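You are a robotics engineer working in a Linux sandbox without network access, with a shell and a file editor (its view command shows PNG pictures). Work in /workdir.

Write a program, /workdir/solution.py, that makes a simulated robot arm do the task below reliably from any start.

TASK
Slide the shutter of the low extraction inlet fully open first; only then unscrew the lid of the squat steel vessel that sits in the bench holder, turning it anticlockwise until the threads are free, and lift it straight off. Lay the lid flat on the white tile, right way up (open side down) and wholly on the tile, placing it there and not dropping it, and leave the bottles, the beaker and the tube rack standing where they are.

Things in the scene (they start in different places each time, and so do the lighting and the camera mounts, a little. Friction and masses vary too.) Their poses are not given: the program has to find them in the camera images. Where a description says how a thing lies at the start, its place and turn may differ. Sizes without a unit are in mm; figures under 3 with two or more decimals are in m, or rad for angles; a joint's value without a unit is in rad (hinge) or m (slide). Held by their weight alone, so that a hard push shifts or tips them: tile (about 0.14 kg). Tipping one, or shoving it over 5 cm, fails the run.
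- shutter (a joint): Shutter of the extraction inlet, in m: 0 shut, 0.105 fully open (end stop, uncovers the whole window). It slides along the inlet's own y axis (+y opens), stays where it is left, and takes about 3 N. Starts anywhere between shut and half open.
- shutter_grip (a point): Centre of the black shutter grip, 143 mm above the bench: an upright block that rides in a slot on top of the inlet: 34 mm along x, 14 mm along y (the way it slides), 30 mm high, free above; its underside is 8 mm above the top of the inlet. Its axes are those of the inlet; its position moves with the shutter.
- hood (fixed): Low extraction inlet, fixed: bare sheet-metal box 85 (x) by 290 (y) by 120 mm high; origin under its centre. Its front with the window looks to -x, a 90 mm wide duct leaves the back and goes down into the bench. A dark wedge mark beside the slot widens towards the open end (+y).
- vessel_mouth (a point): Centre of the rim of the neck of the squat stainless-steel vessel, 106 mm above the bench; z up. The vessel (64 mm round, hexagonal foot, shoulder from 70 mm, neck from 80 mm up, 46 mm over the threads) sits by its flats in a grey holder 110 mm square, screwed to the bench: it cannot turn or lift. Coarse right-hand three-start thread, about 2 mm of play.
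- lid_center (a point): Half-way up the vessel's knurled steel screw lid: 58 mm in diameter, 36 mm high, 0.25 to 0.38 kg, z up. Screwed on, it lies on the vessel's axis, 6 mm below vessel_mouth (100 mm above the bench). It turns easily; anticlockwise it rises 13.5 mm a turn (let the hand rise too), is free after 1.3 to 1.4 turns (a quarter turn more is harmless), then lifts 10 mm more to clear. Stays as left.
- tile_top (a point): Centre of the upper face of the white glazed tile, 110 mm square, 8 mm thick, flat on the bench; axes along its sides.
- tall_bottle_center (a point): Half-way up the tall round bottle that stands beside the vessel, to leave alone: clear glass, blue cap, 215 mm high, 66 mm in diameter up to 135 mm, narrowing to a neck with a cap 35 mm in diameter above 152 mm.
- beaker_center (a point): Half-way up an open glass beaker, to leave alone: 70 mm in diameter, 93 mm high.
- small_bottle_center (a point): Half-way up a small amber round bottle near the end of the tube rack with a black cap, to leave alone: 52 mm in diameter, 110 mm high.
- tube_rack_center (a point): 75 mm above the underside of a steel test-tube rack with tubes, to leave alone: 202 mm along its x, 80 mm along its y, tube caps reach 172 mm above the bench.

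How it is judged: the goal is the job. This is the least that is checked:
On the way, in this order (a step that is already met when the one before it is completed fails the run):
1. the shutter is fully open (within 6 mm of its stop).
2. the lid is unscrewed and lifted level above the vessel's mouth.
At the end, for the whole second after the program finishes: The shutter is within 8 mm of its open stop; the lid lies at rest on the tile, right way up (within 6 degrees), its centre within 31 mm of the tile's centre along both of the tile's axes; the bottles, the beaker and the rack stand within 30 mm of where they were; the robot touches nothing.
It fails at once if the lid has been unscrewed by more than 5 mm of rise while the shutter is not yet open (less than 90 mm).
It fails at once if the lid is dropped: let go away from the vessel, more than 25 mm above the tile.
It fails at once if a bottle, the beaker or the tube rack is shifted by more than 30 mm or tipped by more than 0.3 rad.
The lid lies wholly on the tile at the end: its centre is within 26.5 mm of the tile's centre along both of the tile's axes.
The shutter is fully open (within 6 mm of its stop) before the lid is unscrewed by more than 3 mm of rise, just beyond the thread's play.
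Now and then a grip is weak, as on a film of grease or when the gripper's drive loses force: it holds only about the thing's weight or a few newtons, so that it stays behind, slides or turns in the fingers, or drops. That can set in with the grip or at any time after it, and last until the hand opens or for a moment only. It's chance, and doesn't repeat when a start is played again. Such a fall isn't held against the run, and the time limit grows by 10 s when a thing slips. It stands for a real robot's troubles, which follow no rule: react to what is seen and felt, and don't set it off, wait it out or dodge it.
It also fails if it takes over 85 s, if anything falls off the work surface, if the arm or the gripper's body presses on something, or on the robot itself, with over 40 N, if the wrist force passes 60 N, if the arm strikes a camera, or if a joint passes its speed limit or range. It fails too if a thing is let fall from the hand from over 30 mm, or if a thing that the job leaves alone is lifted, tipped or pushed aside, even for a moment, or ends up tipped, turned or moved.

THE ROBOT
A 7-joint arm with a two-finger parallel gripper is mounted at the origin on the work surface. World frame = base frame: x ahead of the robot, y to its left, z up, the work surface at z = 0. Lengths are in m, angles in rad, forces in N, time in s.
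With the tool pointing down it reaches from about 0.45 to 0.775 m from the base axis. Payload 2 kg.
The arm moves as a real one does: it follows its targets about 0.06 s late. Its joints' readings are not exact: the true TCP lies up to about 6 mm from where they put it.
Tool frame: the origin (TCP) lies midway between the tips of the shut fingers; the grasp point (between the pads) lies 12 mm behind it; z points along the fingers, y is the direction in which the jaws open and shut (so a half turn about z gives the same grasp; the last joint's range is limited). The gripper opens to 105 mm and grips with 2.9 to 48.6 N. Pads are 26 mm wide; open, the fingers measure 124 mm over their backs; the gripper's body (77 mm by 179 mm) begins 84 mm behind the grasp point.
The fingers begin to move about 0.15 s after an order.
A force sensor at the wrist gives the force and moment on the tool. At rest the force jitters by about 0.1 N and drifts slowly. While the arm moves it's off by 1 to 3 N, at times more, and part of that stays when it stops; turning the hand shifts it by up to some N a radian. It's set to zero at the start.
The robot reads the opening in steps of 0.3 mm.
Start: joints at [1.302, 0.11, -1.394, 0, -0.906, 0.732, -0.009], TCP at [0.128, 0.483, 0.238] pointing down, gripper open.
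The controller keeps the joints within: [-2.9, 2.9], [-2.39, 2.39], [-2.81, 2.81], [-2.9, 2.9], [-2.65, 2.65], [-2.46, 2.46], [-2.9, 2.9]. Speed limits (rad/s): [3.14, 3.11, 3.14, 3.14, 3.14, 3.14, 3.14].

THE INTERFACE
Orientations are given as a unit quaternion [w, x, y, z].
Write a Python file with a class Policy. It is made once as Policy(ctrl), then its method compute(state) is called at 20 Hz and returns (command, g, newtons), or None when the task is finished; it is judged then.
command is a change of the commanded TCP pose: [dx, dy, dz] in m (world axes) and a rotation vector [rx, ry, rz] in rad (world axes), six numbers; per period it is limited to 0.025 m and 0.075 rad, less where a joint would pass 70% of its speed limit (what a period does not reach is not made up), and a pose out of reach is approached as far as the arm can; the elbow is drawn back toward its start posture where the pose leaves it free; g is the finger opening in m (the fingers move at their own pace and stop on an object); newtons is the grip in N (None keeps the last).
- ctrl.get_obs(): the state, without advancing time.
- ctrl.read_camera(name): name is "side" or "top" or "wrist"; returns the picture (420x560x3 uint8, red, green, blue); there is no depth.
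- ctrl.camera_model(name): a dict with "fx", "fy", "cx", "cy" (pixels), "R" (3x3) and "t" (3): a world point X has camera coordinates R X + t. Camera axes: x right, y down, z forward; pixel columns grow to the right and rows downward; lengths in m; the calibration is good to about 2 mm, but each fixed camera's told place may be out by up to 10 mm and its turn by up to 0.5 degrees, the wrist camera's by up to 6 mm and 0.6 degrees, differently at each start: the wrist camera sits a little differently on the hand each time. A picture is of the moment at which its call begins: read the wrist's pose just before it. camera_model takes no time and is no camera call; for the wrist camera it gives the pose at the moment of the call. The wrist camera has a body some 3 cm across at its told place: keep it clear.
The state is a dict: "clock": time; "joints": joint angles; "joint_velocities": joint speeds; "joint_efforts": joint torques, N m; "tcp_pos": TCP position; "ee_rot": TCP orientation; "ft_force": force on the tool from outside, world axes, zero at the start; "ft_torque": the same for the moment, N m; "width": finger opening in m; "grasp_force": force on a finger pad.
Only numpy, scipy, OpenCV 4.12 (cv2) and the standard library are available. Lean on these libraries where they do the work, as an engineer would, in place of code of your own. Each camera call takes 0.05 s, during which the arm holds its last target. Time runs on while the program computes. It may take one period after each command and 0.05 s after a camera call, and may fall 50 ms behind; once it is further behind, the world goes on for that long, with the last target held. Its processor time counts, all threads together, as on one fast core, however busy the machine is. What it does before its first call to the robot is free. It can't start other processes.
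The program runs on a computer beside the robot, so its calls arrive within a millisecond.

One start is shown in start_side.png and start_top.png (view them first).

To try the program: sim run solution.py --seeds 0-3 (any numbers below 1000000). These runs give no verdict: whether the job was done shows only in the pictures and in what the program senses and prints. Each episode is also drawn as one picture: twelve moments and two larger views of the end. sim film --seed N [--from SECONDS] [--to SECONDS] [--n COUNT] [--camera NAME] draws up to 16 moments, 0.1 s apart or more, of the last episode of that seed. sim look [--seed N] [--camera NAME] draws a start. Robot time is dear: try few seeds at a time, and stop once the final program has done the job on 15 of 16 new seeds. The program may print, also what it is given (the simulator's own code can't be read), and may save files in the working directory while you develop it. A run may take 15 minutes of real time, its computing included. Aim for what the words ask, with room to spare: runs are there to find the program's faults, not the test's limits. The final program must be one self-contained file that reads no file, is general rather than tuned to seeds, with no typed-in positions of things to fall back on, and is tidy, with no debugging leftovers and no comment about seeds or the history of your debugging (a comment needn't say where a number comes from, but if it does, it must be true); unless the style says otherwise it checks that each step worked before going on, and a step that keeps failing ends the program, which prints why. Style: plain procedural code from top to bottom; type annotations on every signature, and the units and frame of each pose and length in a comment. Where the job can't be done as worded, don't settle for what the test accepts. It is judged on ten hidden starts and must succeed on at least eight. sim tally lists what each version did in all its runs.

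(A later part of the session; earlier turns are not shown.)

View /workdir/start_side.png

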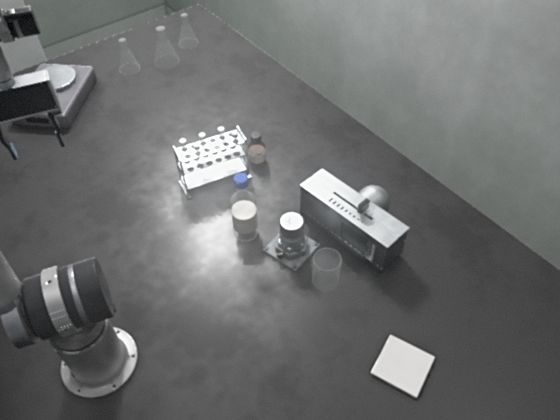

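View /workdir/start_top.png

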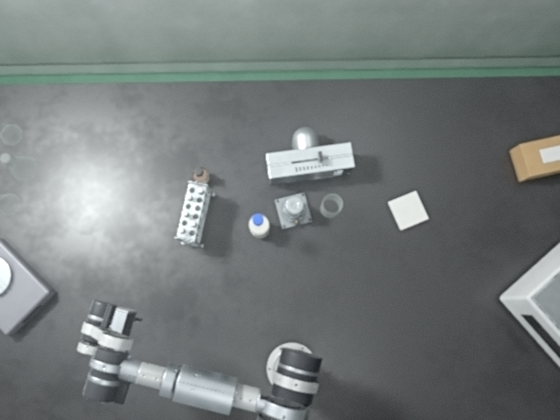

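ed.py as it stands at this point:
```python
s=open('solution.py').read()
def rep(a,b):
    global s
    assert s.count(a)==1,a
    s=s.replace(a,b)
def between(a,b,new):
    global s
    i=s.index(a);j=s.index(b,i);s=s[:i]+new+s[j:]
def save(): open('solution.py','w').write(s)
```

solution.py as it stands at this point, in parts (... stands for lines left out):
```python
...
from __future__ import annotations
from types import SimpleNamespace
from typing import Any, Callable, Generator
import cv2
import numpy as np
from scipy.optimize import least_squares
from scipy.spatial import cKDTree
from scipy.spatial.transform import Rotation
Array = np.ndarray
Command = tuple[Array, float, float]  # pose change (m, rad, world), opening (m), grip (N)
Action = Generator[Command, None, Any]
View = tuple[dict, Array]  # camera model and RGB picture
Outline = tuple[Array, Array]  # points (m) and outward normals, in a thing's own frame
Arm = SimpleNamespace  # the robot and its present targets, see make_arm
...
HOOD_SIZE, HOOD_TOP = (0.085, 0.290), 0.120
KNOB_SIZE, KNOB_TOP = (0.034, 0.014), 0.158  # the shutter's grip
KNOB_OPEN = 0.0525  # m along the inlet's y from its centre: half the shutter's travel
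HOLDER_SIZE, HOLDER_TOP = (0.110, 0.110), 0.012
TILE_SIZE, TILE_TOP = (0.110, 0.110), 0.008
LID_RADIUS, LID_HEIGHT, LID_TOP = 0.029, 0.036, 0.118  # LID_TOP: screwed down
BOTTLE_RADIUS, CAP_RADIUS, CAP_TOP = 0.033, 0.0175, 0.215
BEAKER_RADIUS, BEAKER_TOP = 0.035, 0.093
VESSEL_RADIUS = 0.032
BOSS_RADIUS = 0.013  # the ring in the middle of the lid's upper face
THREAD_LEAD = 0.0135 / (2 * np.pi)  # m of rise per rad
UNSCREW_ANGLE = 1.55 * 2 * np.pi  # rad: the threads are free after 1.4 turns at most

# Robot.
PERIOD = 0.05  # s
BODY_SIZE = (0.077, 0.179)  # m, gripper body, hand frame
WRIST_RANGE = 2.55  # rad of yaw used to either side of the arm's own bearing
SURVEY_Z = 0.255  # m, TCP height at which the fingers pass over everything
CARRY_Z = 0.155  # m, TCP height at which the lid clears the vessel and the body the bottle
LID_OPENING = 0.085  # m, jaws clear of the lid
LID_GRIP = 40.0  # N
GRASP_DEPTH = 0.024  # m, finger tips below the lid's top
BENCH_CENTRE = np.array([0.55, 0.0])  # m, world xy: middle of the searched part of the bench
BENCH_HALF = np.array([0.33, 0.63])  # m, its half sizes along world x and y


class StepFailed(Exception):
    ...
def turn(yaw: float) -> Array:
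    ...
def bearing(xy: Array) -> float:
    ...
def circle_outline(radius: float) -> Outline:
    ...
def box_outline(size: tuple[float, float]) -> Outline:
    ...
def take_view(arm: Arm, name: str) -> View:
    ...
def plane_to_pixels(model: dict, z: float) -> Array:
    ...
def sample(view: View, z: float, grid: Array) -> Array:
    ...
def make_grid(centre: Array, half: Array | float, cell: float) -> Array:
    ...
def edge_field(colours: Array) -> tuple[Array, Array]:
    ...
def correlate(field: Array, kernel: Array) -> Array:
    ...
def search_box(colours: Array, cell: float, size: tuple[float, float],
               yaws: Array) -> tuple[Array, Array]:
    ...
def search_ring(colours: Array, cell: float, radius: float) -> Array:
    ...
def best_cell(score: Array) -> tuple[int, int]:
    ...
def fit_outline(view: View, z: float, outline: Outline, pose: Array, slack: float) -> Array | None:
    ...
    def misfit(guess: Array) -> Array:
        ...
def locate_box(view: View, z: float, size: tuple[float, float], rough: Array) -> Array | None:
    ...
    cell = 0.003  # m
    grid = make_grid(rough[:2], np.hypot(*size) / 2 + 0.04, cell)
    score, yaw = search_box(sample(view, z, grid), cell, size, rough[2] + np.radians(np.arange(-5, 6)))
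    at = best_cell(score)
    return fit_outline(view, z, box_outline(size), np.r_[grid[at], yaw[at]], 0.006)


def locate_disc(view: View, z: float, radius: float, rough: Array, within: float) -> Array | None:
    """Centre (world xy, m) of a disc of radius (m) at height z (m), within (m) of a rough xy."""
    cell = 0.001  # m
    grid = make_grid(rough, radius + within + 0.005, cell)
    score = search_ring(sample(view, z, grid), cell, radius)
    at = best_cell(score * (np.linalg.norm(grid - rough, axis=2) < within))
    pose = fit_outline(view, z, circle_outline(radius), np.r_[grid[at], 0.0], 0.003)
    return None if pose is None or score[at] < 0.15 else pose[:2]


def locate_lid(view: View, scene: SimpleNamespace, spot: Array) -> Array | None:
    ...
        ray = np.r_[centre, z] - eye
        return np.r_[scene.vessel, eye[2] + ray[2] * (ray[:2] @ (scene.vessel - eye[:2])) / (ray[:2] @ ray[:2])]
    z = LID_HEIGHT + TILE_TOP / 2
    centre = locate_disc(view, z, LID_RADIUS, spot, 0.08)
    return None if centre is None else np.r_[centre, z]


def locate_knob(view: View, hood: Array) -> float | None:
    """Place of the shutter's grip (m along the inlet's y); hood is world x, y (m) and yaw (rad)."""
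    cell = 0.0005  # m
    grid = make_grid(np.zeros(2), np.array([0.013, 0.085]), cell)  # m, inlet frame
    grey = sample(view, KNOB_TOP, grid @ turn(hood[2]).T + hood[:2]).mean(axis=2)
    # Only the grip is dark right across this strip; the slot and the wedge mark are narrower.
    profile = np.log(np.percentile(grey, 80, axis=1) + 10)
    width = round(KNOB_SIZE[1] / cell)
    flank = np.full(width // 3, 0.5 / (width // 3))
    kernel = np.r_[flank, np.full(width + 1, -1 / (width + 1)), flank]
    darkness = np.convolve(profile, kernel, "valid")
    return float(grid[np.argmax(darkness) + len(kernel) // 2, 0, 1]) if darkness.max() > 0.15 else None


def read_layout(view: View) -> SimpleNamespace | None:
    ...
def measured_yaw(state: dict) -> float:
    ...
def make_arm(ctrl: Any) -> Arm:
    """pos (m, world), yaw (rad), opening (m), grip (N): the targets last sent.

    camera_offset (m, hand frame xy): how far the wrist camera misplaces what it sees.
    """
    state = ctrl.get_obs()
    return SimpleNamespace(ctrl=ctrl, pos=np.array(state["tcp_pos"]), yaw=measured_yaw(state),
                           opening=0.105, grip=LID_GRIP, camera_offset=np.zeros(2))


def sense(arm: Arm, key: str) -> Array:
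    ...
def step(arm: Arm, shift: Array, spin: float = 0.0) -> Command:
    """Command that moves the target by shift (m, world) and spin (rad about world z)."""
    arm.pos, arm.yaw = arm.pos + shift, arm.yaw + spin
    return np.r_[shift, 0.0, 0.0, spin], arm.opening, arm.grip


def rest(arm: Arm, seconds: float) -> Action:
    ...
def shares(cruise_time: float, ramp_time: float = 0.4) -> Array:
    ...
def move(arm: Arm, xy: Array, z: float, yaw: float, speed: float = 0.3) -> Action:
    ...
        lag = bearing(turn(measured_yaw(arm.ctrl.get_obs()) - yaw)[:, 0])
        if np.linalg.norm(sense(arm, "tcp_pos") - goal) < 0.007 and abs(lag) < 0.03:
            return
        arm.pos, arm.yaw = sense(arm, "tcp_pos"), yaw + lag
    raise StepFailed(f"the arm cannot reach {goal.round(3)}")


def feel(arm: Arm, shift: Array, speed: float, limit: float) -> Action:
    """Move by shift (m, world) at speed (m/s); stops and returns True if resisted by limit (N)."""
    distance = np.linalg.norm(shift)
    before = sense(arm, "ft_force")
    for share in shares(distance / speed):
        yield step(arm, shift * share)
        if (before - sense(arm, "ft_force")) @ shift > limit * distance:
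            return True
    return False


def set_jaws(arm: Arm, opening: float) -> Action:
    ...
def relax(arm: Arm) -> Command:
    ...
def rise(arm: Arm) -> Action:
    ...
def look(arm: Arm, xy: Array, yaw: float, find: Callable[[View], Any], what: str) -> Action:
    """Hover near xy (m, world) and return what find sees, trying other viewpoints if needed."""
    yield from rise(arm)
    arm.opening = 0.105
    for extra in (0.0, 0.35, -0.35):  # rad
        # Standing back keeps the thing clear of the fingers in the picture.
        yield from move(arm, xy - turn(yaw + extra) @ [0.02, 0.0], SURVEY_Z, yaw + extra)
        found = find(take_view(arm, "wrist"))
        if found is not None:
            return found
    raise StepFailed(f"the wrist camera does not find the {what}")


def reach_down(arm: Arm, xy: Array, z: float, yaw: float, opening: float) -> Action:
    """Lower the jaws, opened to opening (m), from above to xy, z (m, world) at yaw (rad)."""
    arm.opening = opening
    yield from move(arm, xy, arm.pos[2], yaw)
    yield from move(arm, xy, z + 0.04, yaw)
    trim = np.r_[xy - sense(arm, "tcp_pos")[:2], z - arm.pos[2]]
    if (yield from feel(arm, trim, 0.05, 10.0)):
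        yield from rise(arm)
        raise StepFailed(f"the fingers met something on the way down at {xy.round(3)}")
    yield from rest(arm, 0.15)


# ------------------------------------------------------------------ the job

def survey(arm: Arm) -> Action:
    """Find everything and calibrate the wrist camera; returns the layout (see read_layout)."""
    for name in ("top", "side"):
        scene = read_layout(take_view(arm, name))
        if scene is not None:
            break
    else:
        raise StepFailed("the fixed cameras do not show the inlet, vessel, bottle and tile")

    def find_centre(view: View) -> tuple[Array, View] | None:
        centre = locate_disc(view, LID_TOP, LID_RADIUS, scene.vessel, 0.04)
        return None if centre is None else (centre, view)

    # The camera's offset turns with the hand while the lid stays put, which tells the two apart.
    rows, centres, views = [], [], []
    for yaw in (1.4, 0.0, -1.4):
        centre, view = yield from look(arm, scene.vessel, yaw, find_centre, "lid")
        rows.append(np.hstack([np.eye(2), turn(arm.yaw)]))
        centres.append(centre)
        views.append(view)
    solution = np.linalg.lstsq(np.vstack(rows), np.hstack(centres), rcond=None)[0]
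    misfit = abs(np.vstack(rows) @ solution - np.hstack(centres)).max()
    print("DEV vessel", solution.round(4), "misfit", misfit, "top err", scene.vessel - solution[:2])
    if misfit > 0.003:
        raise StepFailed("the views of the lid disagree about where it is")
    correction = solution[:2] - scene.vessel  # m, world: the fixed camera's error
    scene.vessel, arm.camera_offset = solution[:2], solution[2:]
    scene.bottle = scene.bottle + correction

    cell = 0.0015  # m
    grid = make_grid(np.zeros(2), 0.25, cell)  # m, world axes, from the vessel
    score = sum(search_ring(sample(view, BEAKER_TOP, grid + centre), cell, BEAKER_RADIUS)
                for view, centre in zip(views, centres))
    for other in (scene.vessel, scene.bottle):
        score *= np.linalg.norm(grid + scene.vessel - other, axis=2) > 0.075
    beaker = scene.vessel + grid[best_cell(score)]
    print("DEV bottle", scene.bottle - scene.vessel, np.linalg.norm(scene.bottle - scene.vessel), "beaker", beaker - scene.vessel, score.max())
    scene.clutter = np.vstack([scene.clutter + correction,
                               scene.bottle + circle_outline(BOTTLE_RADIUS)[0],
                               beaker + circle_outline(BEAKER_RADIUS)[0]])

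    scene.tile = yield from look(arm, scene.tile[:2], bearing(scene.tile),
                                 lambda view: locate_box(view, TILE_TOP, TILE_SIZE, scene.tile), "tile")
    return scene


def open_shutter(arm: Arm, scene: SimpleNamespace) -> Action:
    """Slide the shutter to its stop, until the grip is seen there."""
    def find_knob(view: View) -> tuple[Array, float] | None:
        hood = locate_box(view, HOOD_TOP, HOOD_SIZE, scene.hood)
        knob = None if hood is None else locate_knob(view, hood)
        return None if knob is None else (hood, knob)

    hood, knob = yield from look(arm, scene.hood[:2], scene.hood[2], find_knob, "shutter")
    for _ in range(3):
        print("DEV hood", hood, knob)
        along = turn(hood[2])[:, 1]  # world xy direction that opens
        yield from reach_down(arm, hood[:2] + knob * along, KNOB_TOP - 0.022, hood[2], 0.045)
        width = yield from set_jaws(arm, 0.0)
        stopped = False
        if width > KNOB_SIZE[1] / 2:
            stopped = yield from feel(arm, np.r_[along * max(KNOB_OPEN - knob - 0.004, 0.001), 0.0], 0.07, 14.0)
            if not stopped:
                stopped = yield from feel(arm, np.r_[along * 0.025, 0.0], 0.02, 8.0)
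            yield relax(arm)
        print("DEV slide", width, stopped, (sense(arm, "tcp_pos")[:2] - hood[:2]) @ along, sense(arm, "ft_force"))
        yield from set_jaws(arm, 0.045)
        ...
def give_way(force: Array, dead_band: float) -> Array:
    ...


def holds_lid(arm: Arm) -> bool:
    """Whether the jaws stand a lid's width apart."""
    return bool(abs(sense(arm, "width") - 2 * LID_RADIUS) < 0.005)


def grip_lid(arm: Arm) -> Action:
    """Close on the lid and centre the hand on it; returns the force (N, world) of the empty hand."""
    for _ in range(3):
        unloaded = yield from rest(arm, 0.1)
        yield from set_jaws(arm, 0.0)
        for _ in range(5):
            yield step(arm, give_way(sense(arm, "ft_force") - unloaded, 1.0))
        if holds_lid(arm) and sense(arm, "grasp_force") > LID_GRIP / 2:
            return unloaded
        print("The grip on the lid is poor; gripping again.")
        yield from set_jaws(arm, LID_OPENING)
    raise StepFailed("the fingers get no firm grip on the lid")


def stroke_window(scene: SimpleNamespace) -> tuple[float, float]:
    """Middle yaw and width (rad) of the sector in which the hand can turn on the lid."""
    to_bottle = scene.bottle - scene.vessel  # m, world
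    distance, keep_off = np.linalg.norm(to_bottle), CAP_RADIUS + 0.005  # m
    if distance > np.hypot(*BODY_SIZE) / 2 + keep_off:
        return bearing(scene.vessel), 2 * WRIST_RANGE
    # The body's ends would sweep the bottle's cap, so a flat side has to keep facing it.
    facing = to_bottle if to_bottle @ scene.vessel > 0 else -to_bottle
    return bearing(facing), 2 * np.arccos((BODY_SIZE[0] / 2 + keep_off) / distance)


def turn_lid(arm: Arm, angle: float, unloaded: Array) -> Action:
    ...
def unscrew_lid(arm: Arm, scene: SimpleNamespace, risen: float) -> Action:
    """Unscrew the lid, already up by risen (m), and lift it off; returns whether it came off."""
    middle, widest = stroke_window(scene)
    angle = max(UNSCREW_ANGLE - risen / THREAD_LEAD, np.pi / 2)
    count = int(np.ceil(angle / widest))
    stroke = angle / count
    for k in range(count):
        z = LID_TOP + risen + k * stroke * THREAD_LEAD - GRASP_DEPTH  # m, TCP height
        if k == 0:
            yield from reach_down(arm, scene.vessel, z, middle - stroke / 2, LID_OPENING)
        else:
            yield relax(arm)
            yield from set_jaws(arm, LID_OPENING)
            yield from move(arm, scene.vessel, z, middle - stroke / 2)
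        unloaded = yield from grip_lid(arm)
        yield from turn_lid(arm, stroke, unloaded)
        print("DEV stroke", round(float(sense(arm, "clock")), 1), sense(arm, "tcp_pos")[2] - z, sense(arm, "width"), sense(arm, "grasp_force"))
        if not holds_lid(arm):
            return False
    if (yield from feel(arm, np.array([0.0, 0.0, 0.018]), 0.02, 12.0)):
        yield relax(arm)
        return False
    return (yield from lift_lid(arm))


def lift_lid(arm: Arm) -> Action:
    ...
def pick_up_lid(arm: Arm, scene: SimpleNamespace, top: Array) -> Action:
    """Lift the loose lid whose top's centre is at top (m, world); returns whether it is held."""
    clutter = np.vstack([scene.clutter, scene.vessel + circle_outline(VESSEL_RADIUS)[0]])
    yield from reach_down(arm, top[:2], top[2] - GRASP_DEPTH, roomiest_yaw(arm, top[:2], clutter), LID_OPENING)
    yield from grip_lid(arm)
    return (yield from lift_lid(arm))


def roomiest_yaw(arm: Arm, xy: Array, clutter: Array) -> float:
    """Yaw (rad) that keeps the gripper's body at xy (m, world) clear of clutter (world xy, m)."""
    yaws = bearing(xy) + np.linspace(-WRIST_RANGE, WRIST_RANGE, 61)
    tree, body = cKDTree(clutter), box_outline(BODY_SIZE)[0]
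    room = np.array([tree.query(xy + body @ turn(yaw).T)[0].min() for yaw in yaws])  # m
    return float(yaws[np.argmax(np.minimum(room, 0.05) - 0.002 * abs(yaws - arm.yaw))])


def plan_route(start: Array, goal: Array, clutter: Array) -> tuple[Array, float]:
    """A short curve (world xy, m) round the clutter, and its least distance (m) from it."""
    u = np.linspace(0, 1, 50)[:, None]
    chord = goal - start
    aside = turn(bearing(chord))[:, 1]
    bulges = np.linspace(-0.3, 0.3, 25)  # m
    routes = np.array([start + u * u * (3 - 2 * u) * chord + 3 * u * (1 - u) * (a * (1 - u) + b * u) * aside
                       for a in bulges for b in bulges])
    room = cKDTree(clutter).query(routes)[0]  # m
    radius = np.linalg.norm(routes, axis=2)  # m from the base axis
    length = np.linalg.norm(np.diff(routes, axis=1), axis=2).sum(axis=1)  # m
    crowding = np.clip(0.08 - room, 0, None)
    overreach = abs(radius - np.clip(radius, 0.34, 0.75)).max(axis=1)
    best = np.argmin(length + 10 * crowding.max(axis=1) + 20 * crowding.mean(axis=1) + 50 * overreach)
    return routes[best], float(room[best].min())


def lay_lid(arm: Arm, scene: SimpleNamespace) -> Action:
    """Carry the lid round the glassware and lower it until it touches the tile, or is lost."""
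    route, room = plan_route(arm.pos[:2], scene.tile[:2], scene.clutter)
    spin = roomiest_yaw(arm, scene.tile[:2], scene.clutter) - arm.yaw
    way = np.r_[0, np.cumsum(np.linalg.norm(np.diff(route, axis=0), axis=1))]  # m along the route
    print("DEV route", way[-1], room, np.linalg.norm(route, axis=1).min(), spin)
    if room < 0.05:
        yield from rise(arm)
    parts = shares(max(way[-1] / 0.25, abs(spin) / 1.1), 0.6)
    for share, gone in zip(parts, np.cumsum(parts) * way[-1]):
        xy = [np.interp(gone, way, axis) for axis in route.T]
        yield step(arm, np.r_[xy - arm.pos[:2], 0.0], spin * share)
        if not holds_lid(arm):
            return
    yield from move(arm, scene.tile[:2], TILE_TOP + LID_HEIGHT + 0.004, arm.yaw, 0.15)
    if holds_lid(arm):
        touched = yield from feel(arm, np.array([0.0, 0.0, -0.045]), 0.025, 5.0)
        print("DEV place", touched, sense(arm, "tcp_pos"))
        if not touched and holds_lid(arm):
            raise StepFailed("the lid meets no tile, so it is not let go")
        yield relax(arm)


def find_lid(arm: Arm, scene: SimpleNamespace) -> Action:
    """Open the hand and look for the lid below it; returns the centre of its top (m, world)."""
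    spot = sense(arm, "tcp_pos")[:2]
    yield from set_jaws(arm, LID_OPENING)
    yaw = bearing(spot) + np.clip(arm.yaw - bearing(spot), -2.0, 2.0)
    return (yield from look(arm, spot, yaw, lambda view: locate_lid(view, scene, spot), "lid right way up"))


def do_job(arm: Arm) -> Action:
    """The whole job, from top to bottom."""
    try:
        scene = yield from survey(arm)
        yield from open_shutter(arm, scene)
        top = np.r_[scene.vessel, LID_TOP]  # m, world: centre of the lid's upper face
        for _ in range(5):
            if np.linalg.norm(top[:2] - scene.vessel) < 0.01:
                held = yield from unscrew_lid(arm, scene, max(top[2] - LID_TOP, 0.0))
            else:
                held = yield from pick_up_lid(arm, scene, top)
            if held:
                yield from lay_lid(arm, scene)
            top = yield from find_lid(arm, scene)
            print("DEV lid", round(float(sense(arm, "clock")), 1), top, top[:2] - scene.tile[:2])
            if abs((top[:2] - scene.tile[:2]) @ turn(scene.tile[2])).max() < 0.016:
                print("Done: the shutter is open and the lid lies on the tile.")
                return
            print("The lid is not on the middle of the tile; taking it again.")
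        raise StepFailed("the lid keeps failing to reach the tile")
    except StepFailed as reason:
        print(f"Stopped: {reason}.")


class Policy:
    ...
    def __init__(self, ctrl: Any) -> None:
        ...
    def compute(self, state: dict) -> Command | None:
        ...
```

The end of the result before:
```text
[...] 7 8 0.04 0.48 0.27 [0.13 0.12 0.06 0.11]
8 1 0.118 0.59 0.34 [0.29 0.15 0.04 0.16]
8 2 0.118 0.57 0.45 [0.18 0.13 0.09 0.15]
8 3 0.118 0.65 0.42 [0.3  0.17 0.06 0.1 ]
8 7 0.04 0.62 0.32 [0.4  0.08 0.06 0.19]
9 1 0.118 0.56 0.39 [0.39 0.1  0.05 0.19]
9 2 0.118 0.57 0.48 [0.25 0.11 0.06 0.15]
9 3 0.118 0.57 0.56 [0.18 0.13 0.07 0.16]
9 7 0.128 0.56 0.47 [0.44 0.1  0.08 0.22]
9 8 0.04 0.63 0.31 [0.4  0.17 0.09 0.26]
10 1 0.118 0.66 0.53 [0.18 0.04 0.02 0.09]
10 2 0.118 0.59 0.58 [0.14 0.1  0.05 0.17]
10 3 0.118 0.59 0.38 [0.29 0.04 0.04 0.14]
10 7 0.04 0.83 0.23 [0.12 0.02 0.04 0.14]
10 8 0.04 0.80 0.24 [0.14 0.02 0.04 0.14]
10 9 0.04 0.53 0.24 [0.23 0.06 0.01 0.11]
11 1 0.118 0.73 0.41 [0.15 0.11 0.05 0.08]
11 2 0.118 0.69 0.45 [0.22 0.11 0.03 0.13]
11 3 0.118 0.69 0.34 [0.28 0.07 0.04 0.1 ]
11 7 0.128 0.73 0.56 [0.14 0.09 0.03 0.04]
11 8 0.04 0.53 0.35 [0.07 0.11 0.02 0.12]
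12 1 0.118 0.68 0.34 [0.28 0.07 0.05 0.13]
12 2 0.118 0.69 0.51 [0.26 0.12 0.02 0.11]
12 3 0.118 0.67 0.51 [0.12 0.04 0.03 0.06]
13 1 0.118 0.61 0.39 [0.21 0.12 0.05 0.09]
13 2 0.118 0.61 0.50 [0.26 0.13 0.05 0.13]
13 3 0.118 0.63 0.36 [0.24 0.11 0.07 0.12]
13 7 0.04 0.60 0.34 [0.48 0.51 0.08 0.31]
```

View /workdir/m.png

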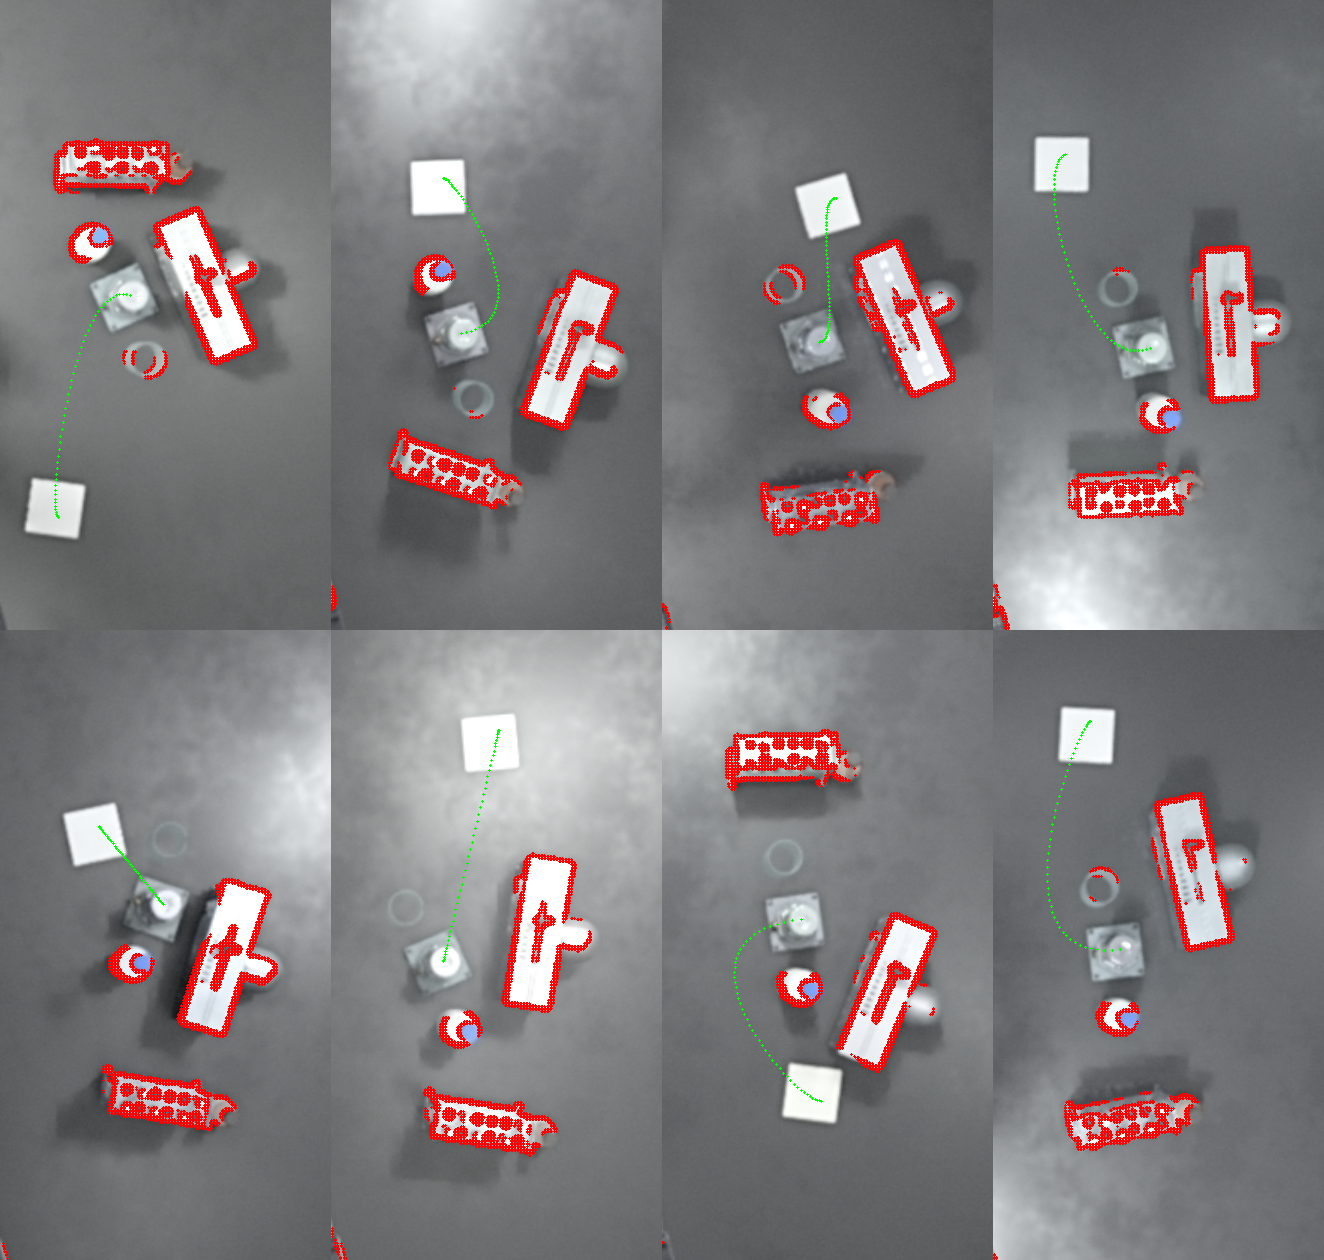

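```bash
cd /workdir; cat > e2.py <<'E'
from ed import *
rep("VESSEL_RADIUS = 0.032\nBOSS_RADIUS = 0.013  # the ring in the middle of the lid's upper face\n","VESSEL_RADIUS = 0.032\n")
between("def locate_disc","def locate_knob",'''def locate_lid(view: View, z: float, rough: Array, within: float, least_score: float = 0.38,
               taken: Array | None = None) -> Array | None:
    """Centre (world xy, m) of the lid's upper face at height z (m), within (m) of a rough xy.

    taken: world xy (m) of points at which something else stands.
    """
    cell = 0.001  # m
    grid = make_grid(rough, LID_RADIUS + within + 0.005, cell)
    colours = sample(view, z, grid)
    score = search_ring(colours, cell, LID_RADIUS) * (np.linalg.norm(grid - rough, axis=2) < within)
    # The upper face is plain inside its rim, unlike the lid's underside or the vessel's open neck.
    bore = np.max([search_ring(colours, cell, radius) for radius in (0.018, 0.020, 0.022)], axis=0)
    score *= cv2.dilate(bore, np.ones((3, 3))) < 0.32
    if taken is not None:
        score *= cKDTree(taken).query(grid, distance_upper_bound=0.025)[0] > 0.025
    at = best_cell(score)
    if score[at] < least_score:
        return None
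    pose = fit_outline(view, z, circle_outline(LID_RADIUS), np.r_[grid[at], 0.0], 0.003)
    return None if pose is None else pose[:2]


def sight_lid(view: View, scene: SimpleNamespace, spot: Array) -> tuple[Array, Array] | None:
    """Line of sight to the lid near spot (world xy, m): the camera and the lid's top (m, world)."""
    places = [(LID_TOP + 0.012, scene.vessel, 0.008, 0.38, None),
              (TILE_TOP + LID_HEIGHT, scene.tile[:2], 0.02, 0.22, None),
              (LID_HEIGHT, spot, 0.18, 0.42, scene.clutter)]
    for z, rough, within, least_score, taken in places:
        if np.linalg.norm(rough - spot) < 0.1:
            centre = locate_lid(view, z, rough, within, least_score, taken)
            if centre is not None:
                return -view[0]["R"].T @ view[0]["t"], np.r_[centre, z]
    return None


''')
rep("locate_disc(view, LID_TOP, LID_RADIUS, scene.vessel, 0.04)","locate_lid(view, LID_TOP, scene.vessel, 0.04, 0.3)")
rep('''        if (before - sense(arm, "ft_force")) @ shift > limit * distance:
            return True
''','''        if (before - sense(arm, "ft_force")) @ shift > limit * distance:
            # A contact persists through a pause; a jolt of the sensor does not.
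            if (before - (yield from rest(arm, PERIOD))) @ shift > 0.7 * limit * distance:
                return True
''')
between("def reach_down","# ------------------------------------------------------------------ the job",'''def reach_down(arm: Arm, xy: Array, z: float, yaw: float, opening: float) -> Action:
    """Lower the jaws, at opening (m), to xy, z (m, world) and yaw (rad); returns False if blocked."""
    arm.opening = opening
    yield from move(arm, xy, arm.pos[2], yaw)
    yield from move(arm, xy, z + 0.04, yaw)
    remainder = np.r_[xy - sense(arm, "tcp_pos")[:2], z - arm.pos[2]]  # m, world
    if (yield from feel(arm, remainder, 0.04, 8.0)):
        print("The fingers met something on the way down.")
        yield relax(arm)
        return False
    yield from rest(arm, 0.15)
    return True


''')
between("    scene.clutter = np.vstack([scene.clutter + correction,","\n    scene.tile = yield",'''    scene.hood[:2] += correction
    # The bottle reaches up to where the fingers flare, so it gets a wider berth.
    scene.clutter = np.vstack([scene.clutter + correction,
                               scene.hood[:2] + box_outline(HOOD_SIZE)[0] @ turn(scene.hood[2]).T,
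                               scene.bottle, scene.bottle + circle_outline(BOTTLE_RADIUS + 0.015)[0],
                               beaker, beaker + circle_outline(BEAKER_RADIUS)[0]])
''')
between("        yield from reach_down(arm, hood","        print(\"DEV slide",'''        arrived = yield from reach_down(arm, hood[:2] + knob * along, KNOB_TOP - 0.022, hood[2], KNOB_OPENING)
        stopped = False
        if arrived and (yield from set_jaws(arm, 0.0)) > KNOB_SIZE[1] / 2:
            run_up = max(KNOB_OPEN - knob - 0.004, 0.001)  # m
            stopped = yield from feel(arm, np.r_[along * run_up, 0.0], 0.07, 14.0)
            if not stopped:
                stopped = yield from feel(arm, np.r_[along * 0.03, 0.0], 0.02, 8.0)
            yield relax(arm)
''')
rep('"DEV slide", width, stopped','"DEV slide", sense(arm,"width"), sense(arm,"grasp_force"), stopped')
rep("set_jaws(arm, 0.045)","set_jaws(arm, KNOB_OPENING)")
rep("LID_OPENING = 0.085","KNOB_OPENING = 0.045  # m, jaws clear of the shutter's grip\nLID_OPENING = 0.085")
rep("3e-5","5e-5")
between("def grip_lid","def stroke_window",'''def grip_lid(arm: Arm, unloaded: Array) -> Action:
    """Close on the lid and centre on it; returns whether it is held firmly.

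    unloaded: the wrist force (N, world) of the empty hand.
    """
    for _ in range(3):
        yield from set_jaws(arm, 0.0)
        for _ in range(5):
            yield step(arm, give_way(sense(arm, "ft_force") - unloaded, 1.0))
        if not holds_lid(arm):
            return False
        if sense(arm, "grasp_force") > GRIP / 2:
            return True
        print("The grip on the lid is weak; gripping again.")
        yield from set_jaws(arm, LID_OPENING)
    return False


''')
rep('''            yield from reach_down(arm, scene.vessel, z, middle - stroke / 2, LID_OPENING)
''','''            if not (yield from reach_down(arm, scene.vessel, z, middle - stroke / 2, LID_OPENING)):
                return False
''')
rep('''        unloaded = yield from grip_lid(arm)
''','''        unloaded = yield from rest(arm, 0.1)
        if not (yield from grip_lid(arm, unloaded)):
            return False
''')
rep('''12.0)):
        yield relax(arm)''','''12.0)):
        print("The threads still hold the lid.")
        yield relax(arm)''')
between("    yield from reach_down(arm, top[:2]","def roomiest_yaw",'''    yaw = roomiest_yaw(arm, top[:2], clutter)
    if not (yield from reach_down(arm, top[:2], max(top[2], LID_HEIGHT) - GRASP_DEPTH + 0.002, yaw, LID_OPENING)):
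        return False
    return (yield from grip_lid(arm, sense(arm, "ft_force"))) and (yield from lift_lid(arm))


''')
rep('''    return float(yaws[np.argmax(np.min''','''    if room.max() < 0.008:
        raise StepFailed(f"there is no room for the hand at {xy.round(3)}")
    print("DEV room", room.max())
    return float(yaws[np.argmax(np.min''')
rep("np.clip(0.08 - room","np.clip(0.07 - room")
rep("if room < 0.05:","if room < 0.042:")
rep("-0.045]), 0.025","-0.052]), 0.025")
between("def find_lid","def do_job",'''def on_tile(top: Array, scene: SimpleNamespace) -> bool:
    """Whether a lid whose top's centre is at top (m, world) lies well inside the tile's edges."""
    return bool(abs((top[:2] - scene.tile[:2]) @ turn(scene.tile[2])).max() < 0.018)


def find_lid(arm: Arm, scene: SimpleNamespace) -> Action:
    """Look for the lid round the place below the hand; returns the centre of its top (m, world)."""
    spot = sense(arm, "tcp_pos")[:2]  # m, world
    twist = np.clip(arm.yaw - bearing(spot), -2.0, 2.0)  # rad
    eye, top = yield from look(arm, spot, bearing(spot) + twist,
                               lambda view: sight_lid(view, scene, spot), "lid right way up")
    if on_tile(top, scene):
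        return top
    # A second line of sight, from the other side, gives the height.
    other_eye, other_top = yield from look(arm, top[:2], bearing(top) - np.copysign(1.5, twist),
                                           lambda view: sight_lid(view, scene, top[:2]), "lid right way up")
    rays = np.column_stack([top - eye, other_eye - other_top])
    lengths = np.linalg.lstsq(rays, other_eye - eye, rcond=None)[0]
    return eye + lengths[0] * (top - eye)


''')
rep('''            top = yield from find_lid''','''            yield from set_jaws(arm, LID_OPENING)
            top = yield from find_lid''')
rep("if abs((top[:2] - scene.tile[:2]) @ turn(scene.tile[2])).max() < 0.016:","if on_tile(top, scene):")
rep('''    for extra in (0.0, 0.35, -0.35):  # rad
        # Standing back keeps the thing clear of the fingers in the picture.
        yield from move(arm, xy - turn(yaw + extra) @ [0.02, 0.0], SURVEY_Z, yaw + extra)''','''    # Standing back keeps the thing clear of the fingers in the picture.
    for extra, back in ((0.0, 0.02), (0.4, 0.05), (-0.4, 0.08)):  # rad, m
        station = xy - turn(yaw + extra) @ [back, 0.0]  # m, world
        station *= np.clip(np.linalg.norm(station), *REACH) / np.linalg.norm(station)
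        yield from move(arm, station, SURVEY_Z, yaw + extra)''')
rep("np.clip(radius, 0.34, 0.75)","np.clip(radius, *REACH)")
rep("WRIST_RANGE = 2.55","REACH = (0.34, 0.75)  # m from the base axis, within which the hand travels\nWRIST_RANGE = 2.55")
rep("LID_GRIP = 40.0","GRIP = 40.0")
rep("grip=LID_GRIP, ","");rep("arm.opening, arm.grip","arm.opening, GRIP");rep(", opening (m), grip (N): the targets",", opening (m): the targets")
save()
E
python3 e2.py; . ./inj.sh
inj 18 "('turn_lid',0,70,'slip')"; inj 19 "('lay_lid',22,24,'open')"; inj 20 "('lift_lid',1,4,'open')"; inj 14 "('lay_lid',7,9,'open')"
```

```text
seed 18: ran (61.34 s, 1.04 s of it while the program computed)
  peaks (forces smoothed over 0.04 s; joint_speed as a share of its limit): {'wrist_N': 33.23, 'joint_speed': 0.46}
  printed:
    d/run_1799218245614.pkl
    DEV stroke 27.8 0.004875206284490813 0.05772 39.986742570345086
    DEV stroke 36.9 0.011128224351803023 0.057408 39.99989150092006
    The threads still hold the lid.
    DEV lid 43.1 [ 0.5226 -0.0646  0.1298] [-0.0306  0.2641]
    The lid is not on the middle of the tile; taking it again.
    DEV stroke 50.7 0.0096760678611552 0.057408 39.99354457584559
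    DEV room 0.08742982998797398
    DEV route 0.2906716929709031 0.07176247508992906 0.5282806688633644 0.018198786967393632
    DEV place True [ 0.5535 -0.3288  0.0218]
    DEV lid 60.0 [ 0.5527 -0.3285  0.044 ] [-0.0005  0.0003]
    Done: the shutter is open and the lid lies on the tile.
seed 18 drawn, picture: /workdir/pics/film_17_18.png
1 run
seed 19: ran (60.52 s, 1.37 s of it while the program computed)
  peaks (forces smoothed over 0.04 s; joint_speed as a share of its limit): {'wrist_N': 20.13, 'joint_speed': 0.46}
  printed:
    d/run_1799218300625.pkl
    DEV stroke 28.3 0.011018073024075425 0.05772 39.99182879459113
    DEV stroke 37.4 0.011256377090601066 0.057408 40.00017575978893
    DEV room 0.19603204741690416
    DEV route 0.4903964867632955 0.07257454138494239 0.3686917016905774 -0.00951711841251024
    DEV lid 46.3 [0.3603 0.151  0.0322] [-0.1386 -0.2159]
    The lid is not on the middle of the tile; taking it again.
    DEV room 0.06024523306451403
    DEV room 0.19603204741690416
    DEV route 0.25648243455181213 0.09761463739048512 0.39097624014648225 -0.017686753462740068
    DEV place True [0.499  0.3674 0.0228]
    DEV lid 59.2 [0.4991 0.3667 0.044 ] [ 0.0002 -0.0003]
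    Done: the shutter is open and the lid lies on the tile.
seed 19 drawn, picture: /workdir/pics/film_18_19.png
1 run
seed 20: ran (62.68 s, 1.08 s of it while the program computed)
  peaks (forces smoothed over 0.04 s; joint_speed as a share of its limit): {'wrist_N': 18.73, 'joint_speed': 0.47}
  printed:
    d/run_1799218356017.pkl
    DEV stroke 29.1 0.011039225518298237 0.057408 39.99388370371889
    DEV stroke 38.2 0.011248306274444286 0.057408 39.99870537780225
    DEV lid 45.9 [ 0.5395 -0.097   0.138 ] [-0.0219  0.3012]
    The lid is not on the middle of the tile; taking it again.
    DEV stroke 51.6 0.001206477776335646 0.057408 39.99671263969503
    DEV room 0.09766676913886731
    DEV route 0.4616112883245714 0.0749913688682332 0.45612684010204146 0.39302261578801956
    DEV place True [ 0.5617 -0.3983  0.0198]
    DEV lid 61.4 [ 0.5618 -0.3997  0.044 ] [ 0.0003 -0.0014]
    Done: the shutter is open and the lid lies on the tile.
seed 20 drawn, picture: /workdir/pics/film_19_20.png
1 run
seed 14: ran (45.96 s, 1.21 s of it while the program computed)
  peaks (forces smoothed over 0.04 s; joint_speed as a share of its limit): {'wrist_N': 18.29, 'joint_speed': 0.49}
  printed:
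    d/run_1799218406044.pkl
    DEV stroke 28.3 0.011018047610780402 0.057408 39.9933918955503
    DEV stroke 37.4 0.011011781407850627 0.057408 39.993230912368745
    DEV room 0.06882389526987531
    DEV route 0.21296884997769472 0.07792968122927009 0.4834066914647603 -1.610330109260351
    Stopped: the wrist camera does not find the lid right way up.
seed 14 drawn, picture: /workdir/pics/film_20_14.png
1 run
```

```bash
cd /workdir; cat > e3.py <<'E'
from ed import *
rep('''def feel(arm: Arm, shift: Array, speed: float, limit: float) -> Action:
    """Move by shift (m, world) at speed (m/s); stops and returns True if resisted by limit (N)."""
    distance = np.linalg.norm(shift)
    before = sense(arm, "ft_force")''','''def feel(arm: Arm, shift: Array, speed: float, limit: float, unloaded: Array | None = None) -> Action:
    """Move by shift (m, world) at speed (m/s); stops and returns True if resisted by limit (N).

    The resistance counts from unloaded (N, world), or else from the wrist force at the start.
    """
    distance = np.linalg.norm(shift)  # m
    before = sense(arm, "ft_force") if unloaded is None else unloaded''')
rep("0.018]), 0.02, 12.0)","0.015]), 0.012, 8.0, unloaded)")
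save()
E
python3 e3.py; cat solution.py wrap.txt > dev.py; sed 's/if distance > np.hypot/if False and distance > np.hypot/' dev.py > dev_n.py; sim run dev_n.py --seeds 21 | grep -v "DEV \(vessel\|bottle\|hood\)";  sim run dev.py --seeds 22-33 | grep -v "DEV \(vessel\|hood\|room\)\|drawn\|peaks.*xx" | cut -c1-170
```

```text
seed 21: ran (57.58 s, 0.92 s of it while the program computed)
  peaks (forces smoothed over 0.04 s; joint_speed as a share of its limit): {'wrist_N': 22.57, 'joint_speed': 0.46}
  printed:
    d/run_1799218681859.pkl
    DEV slide 0.01404 40.200358629226685 True 0.052756895435642895 [ -3.5587 -10.8891  12.1857]
    DEV knob 0.052000000000000116
    DEV stroke 26.5 0.004732946851894071 0.057408 39.99453316004556
    DEV stroke 31.5 0.005464556008866903 0.057408 39.99529070927437
    DEV stroke 36.5 0.004744306815889457 0.057408 39.998974384507164
    DEV stroke 41.5 0.005366711003209276 0.05772 39.969872493176695
    DEV stroke 46.5 0.004854313423224288 0.05772 39.99803218699526
    DEV room 0.17286720431363348
    DEV route 0.35531419423762367 0.07366689344548107 0.45256057127714044 -0.007196417709429359
    DEV place True [ 0.4938 -0.4422  0.0211]
    DEV lid 56.3 [ 0.4954 -0.4432  0.044 ] [ 0.002  -0.0014]
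    Done: the shutter is open and the lid lies on the tile.
seed 21 drawn, picture: /workdir/pics/film_21_21.png
1 run
seed 22: ran (48.25 s, 0.85 s of it while the program computed)
  peaks (forces smoothed over 0.04 s; joint_speed as a share of its limit): {'wrist_N': 19.57, 'joint_speed': 0.45}
  printed:
    d/run_1799218747625.pkl
    DEV bottle [-0.051  0.126] 0.13593012911051042 beaker [ 0.005 -0.133] 1.5782666
    DEV slide 0.01404 40.08923828601837 True 0.05233079631890996 [  0.8157 -11.5437   8.1995]
    DEV knob 0.052500000000000116
    DEV stroke 27.8 0.011134532483542944 0.057408 39.99183026537149
    DEV stroke 36.9 0.01131834498048119 0.057408 39.99865312187467
    DEV route 0.43013440693445104 0.06902372238111694 0.4809440919483529 0.007469689125179535
    DEV place True [0.5804 0.3855 0.0211]
    DEV lid 47.0 [0.5802 0.3863 0.044 ] [0.0002 0.0014]
    Done: the shutter is open and the lid lies on the tile.
seed 23: ran (50.47 s, 1.12 s of it while the program computed)
  peaks (forces smoothed over 0.04 s; joint_speed as a share of its limit): {'wrist_N': 17.94, 'joint_speed': 0.45}
  printed:
    d/run_1799218747866.pkl
    DEV bottle [0.03  0.132] 0.13536617007214183 beaker [-0.0625 -0.1225] 1.0015864
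    DEV slide 0.01404 40.29670178890228 True 0.05204277476680487 [ -5.316  -11.0892  13.0921]
    DEV knob 0.053000000000000116
    DEV stroke 29.4 0.0066182005364161245 0.057408 39.997128141112626
    DEV stroke 38.5 0.011015283685803665 0.057408 39.99413188399071
    DEV route 0.49535133204844733 0.06774910768612216 0.4815320621995109 -0.6393291773028578
    DEV place True [ 0.5749 -0.417   0.0216]
    DEV lid 49.2 [ 0.5758 -0.4184  0.044 ] [ 0.0017 -0.0017]
    Done: the shutter is open and the lid lies on the tile.
seed 24: ran (49.48 s, 1.08 s of it while the program computed)
  peaks (forces smoothed over 0.04 s; joint_speed as a share of its limit): {'wrist_N': 19.84, 'joint_speed': 0.45}
  printed:
    d/run_1799218747599.pkl
    DEV bottle [-0.015  0.129] 0.1298691649314803 beaker [-0.016 -0.136] 1.4297245
    DEV slide 0.013728 40.14936625957489 True 0.05228449489184785 [ -2.0359 -11.7999  14.2959]
    DEV knob 0.051000000000000115
    DEV stroke 28.9 0.011122774113375339 0.057408 39.99373368686065
    DEV stroke 38.0 0.01131696584353209 0.057408 39.98606571677286
    DEV route 0.38742003684417514 0.07080941271221006 0.4646878009628369 -0.4650131160891524
    DEV place True [ 0.4308 -0.3867  0.021 ]
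    DEV lid 48.2 [ 0.4315 -0.3837  0.044 ] [0.0011 0.003 ]
    Done: the shutter is open and the lid lies on the tile.
seed 25: ran (49.57 s, 0.82 s of it while the program computed)
  peaks (forces smoothed over 0.04 s; joint_speed as a share of its limit): {'wrist_N': 16.09, 'joint_speed': 0.45}
  printed:
    d/run_1799218747958.pkl
    DEV bottle [-0.033 -0.129] 0.13315404612703302 beaker [-0.004   0.1355] 1.1995466
    DEV slide 0.013728 40.11152923107147 True 0.05175032825866041 [  0.3811 -11.006    8.8057]
    DEV knob 0.052500000000000116
    DEV stroke 28.6 0.009611377534868765 0.057408 40.00003213528544
    DEV stroke 37.7 0.010172216026100106 0.057408 39.99948153854348
    DEV route 0.5332125316994749 0.07473972265240271 0.4416754831853453 0.004355829530265698
    DEV place True [0.4939 0.2909 0.0195]
    DEV lid 48.3 [0.4923 0.2922 0.044 ] [-0.0013  0.0019]
    Done: the shutter is open and the lid lies on the tile.
seed 26: ran (48.25 s, 1.0 s of it while the program computed)
  peaks (forces smoothed over 0.04 s; joint_speed as a share of its limit): {'wrist_N': 21.66, 'joint_speed': 0.46}
  printed:
    d/run_1799218791161.pkl
    DEV bottle [-0.036  0.126] 0.13104197800704945 beaker [ 0.0095 -0.1375] 1.232405
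    DEV slide 0.01404 40.24644613265991 True 0.05241017116115566 [ -4.5961 -12.5208  13.8968]
    DEV knob 0.051500000000000115
    DEV stroke 27.7 0.0110094021997032 0.057408 39.99371481000708
    DEV stroke 36.8 0.011464816858335267 0.057408 39.9962048465386
    DEV route 0.3972753987700148 0.07020683827568436 0.4123998914377002 -0.37141034461240396
    DEV place True [ 0.5185 -0.3332  0.0213]
    DEV lid 47.0 [ 0.5172 -0.3337  0.044 ] [-0.0011 -0.0003]
    Done: the shutter is open and the lid lies on the tile.
seed 27: ran (49.12 s, 1.07 s of it while the program computed)
  peaks (forces smoothed over 0.04 s; joint_speed as a share of its limit): {'wrist_N': 20.1, 'joint_speed': 0.45}
  printed:
    d/run_1799218791758.pkl
    DEV bottle [-0.012  0.135] 0.13553228397691833 beaker [-0.0535 -0.124 ] 1.2231809
    DEV slide 0.01404 40.22028923034668 True 0.0526310507981233 [ -7.319  -10.1593  16.0352]
    DEV knob 0.052000000000000116
    DEV stroke 28.8 0.011012298646705068 0.057408 39.992125858329146
    DEV stroke 37.9 0.011183184000510701 0.057408 39.998288000879256
    DEV route 0.3146618069118755 0.07172695293401687 0.5236892772615895 -0.3021552779861809
    DEV place True [ 0.4988 -0.4089  0.021 ]
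    DEV lid 47.8 [ 0.5003 -0.4088  0.044 ] [ 0.0016 -0.0002]
    Done: the shutter is open and the lid lies on the tile.
seed 28: ran (48.89 s, 1.09 s of it while the program computed)
  peaks (forces smoothed over 0.04 s; joint_speed as a share of its limit): {'wrist_N': 18.11, 'joint_speed': 0.46}
  printed:
    d/run_1799218794378.pkl
    DEV bottle [-0.075 -0.111] 0.13396268137059678 beaker [0.0275 0.134 ] 1.0572125
    DEV slide 0.01404 40.14077425003052 True 0.053024115306133865 [ -1.0808 -11.0852  13.1041]
    DEV knob 0.052000000000000116
    DEV stroke 28.5 0.010091183153022557 0.05772 39.99963356531225
    DEV stroke 37.6 0.01090010631659262 0.057408 39.99130365176825
    DEV route 0.3138935534547663 0.07110431803042526 0.5427753011268597 -0.34893955944203414
    DEV place True [ 0.5299 -0.3228  0.0204]
    DEV lid 47.6 [ 0.5305 -0.323   0.044 ] [ 0.0009 -0.0001]
    Done: the shutter is open and the lid lies on the tile.
seed 29: ran (50.5 s, 1.1 s of it while the program computed)
  peaks (forces smoothed over 0.04 s; joint_speed as a share of its limit): {'wrist_N': 16.33, 'joint_speed': 0.45}
  printed:
    d/run_1799218797553.pkl
    DEV bottle [-0.045 -0.126] 0.1337946187258667 beaker [0.0035 0.1355] 1.1368532
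    DEV slide 0.013728 40.02513885498047 True 0.052831569306020794 [  1.031  -12.2402  10.9783]
    DEV knob 0.053000000000000116
    DEV stroke 29.4 0.005625858324134175 0.057408 39.998550057644024
    DEV stroke 38.5 0.011028134216561486 0.057408 39.99276499777464
    DEV route 0.5998723309737222 0.07277017386499153 0.4173576609447873 0.03414347582124
    DEV place True [0.4577 0.4587 0.0214]
    DEV lid 49.2 [0.4588 0.4587 0.044 ] [0.0017 0.0009]
    Done: the shutter is open and the lid lies on the tile.
seed 30: ran (47.48 s, 1.12 s of it while the program computed)
  peaks (forces smoothed over 0.04 s; joint_speed as a share of its limit): {'wrist_N': 23.23, 'joint_speed': 0.51}
  printed:
    d/run_1799218833014.pkl
    DEV bottle [-0.042  0.132] 0.13852075656738247 beaker [-0.001  -0.1285] 1.1734679
    DEV slide 0.013728 40.08947968482971 True 0.052138269318162137 [ -3.4025 -11.2056  10.0796]
    DEV knob 0.052000000000000116
    DEV stroke 27.2 0.010986791208483782 0.05772 39.9907309259288
    DEV stroke 36.3 0.010848388995677291 0.057408 39.9996251729317
    DEV route 0.35587842114394297 0.07637969859080687 0.3881289684766964 -0.7889602889837246
    DEV place True [ 0.4332 -0.2321  0.0203]
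    DEV lid 46.2 [ 0.4332 -0.2306  0.044 ] [0.0005 0.0012]
    Done: the shutter is open and the lid lies on the tile.
seed 31: ran (49.19 s, 1.04 s of it while the program computed)
  peaks (forces smoothed over 0.04 s; joint_speed as a share of its limit): {'wrist_N': 23.15, 'joint_speed': 0.45}
  printed:
    d/run_1799218834579.pkl
    DEV bottle [-0.021 -0.135] 0.13662357044082854 beaker [-0.0145  0.134 ] 1.198775
    DEV slide 0.01404 40.08206248283386 True 0.05362799690128238 [ -0.8095 -15.7173  11.3705]
    DEV knob 0.05400000000000012
    DEV stroke 28.7 0.009752021444642558 0.057408 39.99880761257373
    DEV stroke 37.8 0.01120817175771599 0.057408 39.99910386046395
    DEV route 0.4414872660390253 0.07115152765768468 0.3960564989672594 0.03573093786261383
    DEV place True [0.4435 0.2303 0.0208]
    DEV lid 47.9 [0.4441 0.2303 0.044 ] [0.0006 0.0005]
    Done: the shutter is open and the lid lies on the tile.
seed 32: ran (47.85 s, 0.9 s of it while the program computed)
  peaks (forces smoothed over 0.04 s; joint_speed as a share of its limit): {'wrist_N': 16.98, 'joint_speed': 0.45}
  printed:
    d/run_1799218835217.pkl
    DEV bottle [-0.051 -0.129] 0.13871553626036282 beaker [-0.013   0.1355] 0.96427083
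    DEV slide 0.01404 40.119189620018005 True 0.0520563018941925 [ -0.5137 -11.5171   9.8304]
    DEV knob 0.052500000000000116
    DEV stroke 27.6 0.011052302281320536 0.05772 39.99210760812275
    DEV stroke 36.6 0.011287533388271084 0.057408 39.99843125115149
    DEV route 0.3964050331283304 0.07462757996011617 0.4371802703551876 -0.22996266952486089
    DEV place True [0.4706 0.3708 0.0207]
    DEV lid 46.5 [0.4685 0.3746 0.044 ] [-0.002  0.004]
    Done: the shutter is open and the lid lies on the tile.
seed 33: ran (50.73 s, 1.23 s of it while the program computed)
  peaks (forces smoothed over 0.04 s; joint_speed as a share of its limit): {'wrist_N': 19.81, 'joint_speed': 0.46}
  printed:
    d/run_1799218848567.pkl
    DEV bottle [0.021 0.129] 0.1306981254647519 beaker [-0.0595 -0.124 ] 1.2580407
    DEV slide 0.01404 40.082793831825256 True 0.05213804173530688 [ -3.5081 -10.7937  13.9837]
    DEV knob 0.052000000000000116
    DEV stroke 29.0 0.009881709642537095 0.057408 39.99926066491753
    The grip on the lid is weak; gripping again.
    DEV stroke 39.3 0.01139577240877418 0.057408 39.99886402976699
    DEV route 0.4497346986515823 0.07019276130716802 0.4030957064736185 -0.015927533522646087
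    DEV place True [0.3994 0.4414 0.0209]
    DEV lid 49.4 [0.3969 0.4423 0.044 ] [-0.0023  0.0012]
    Done: the shutter is open and the lid lies on the tile.
12 run
```

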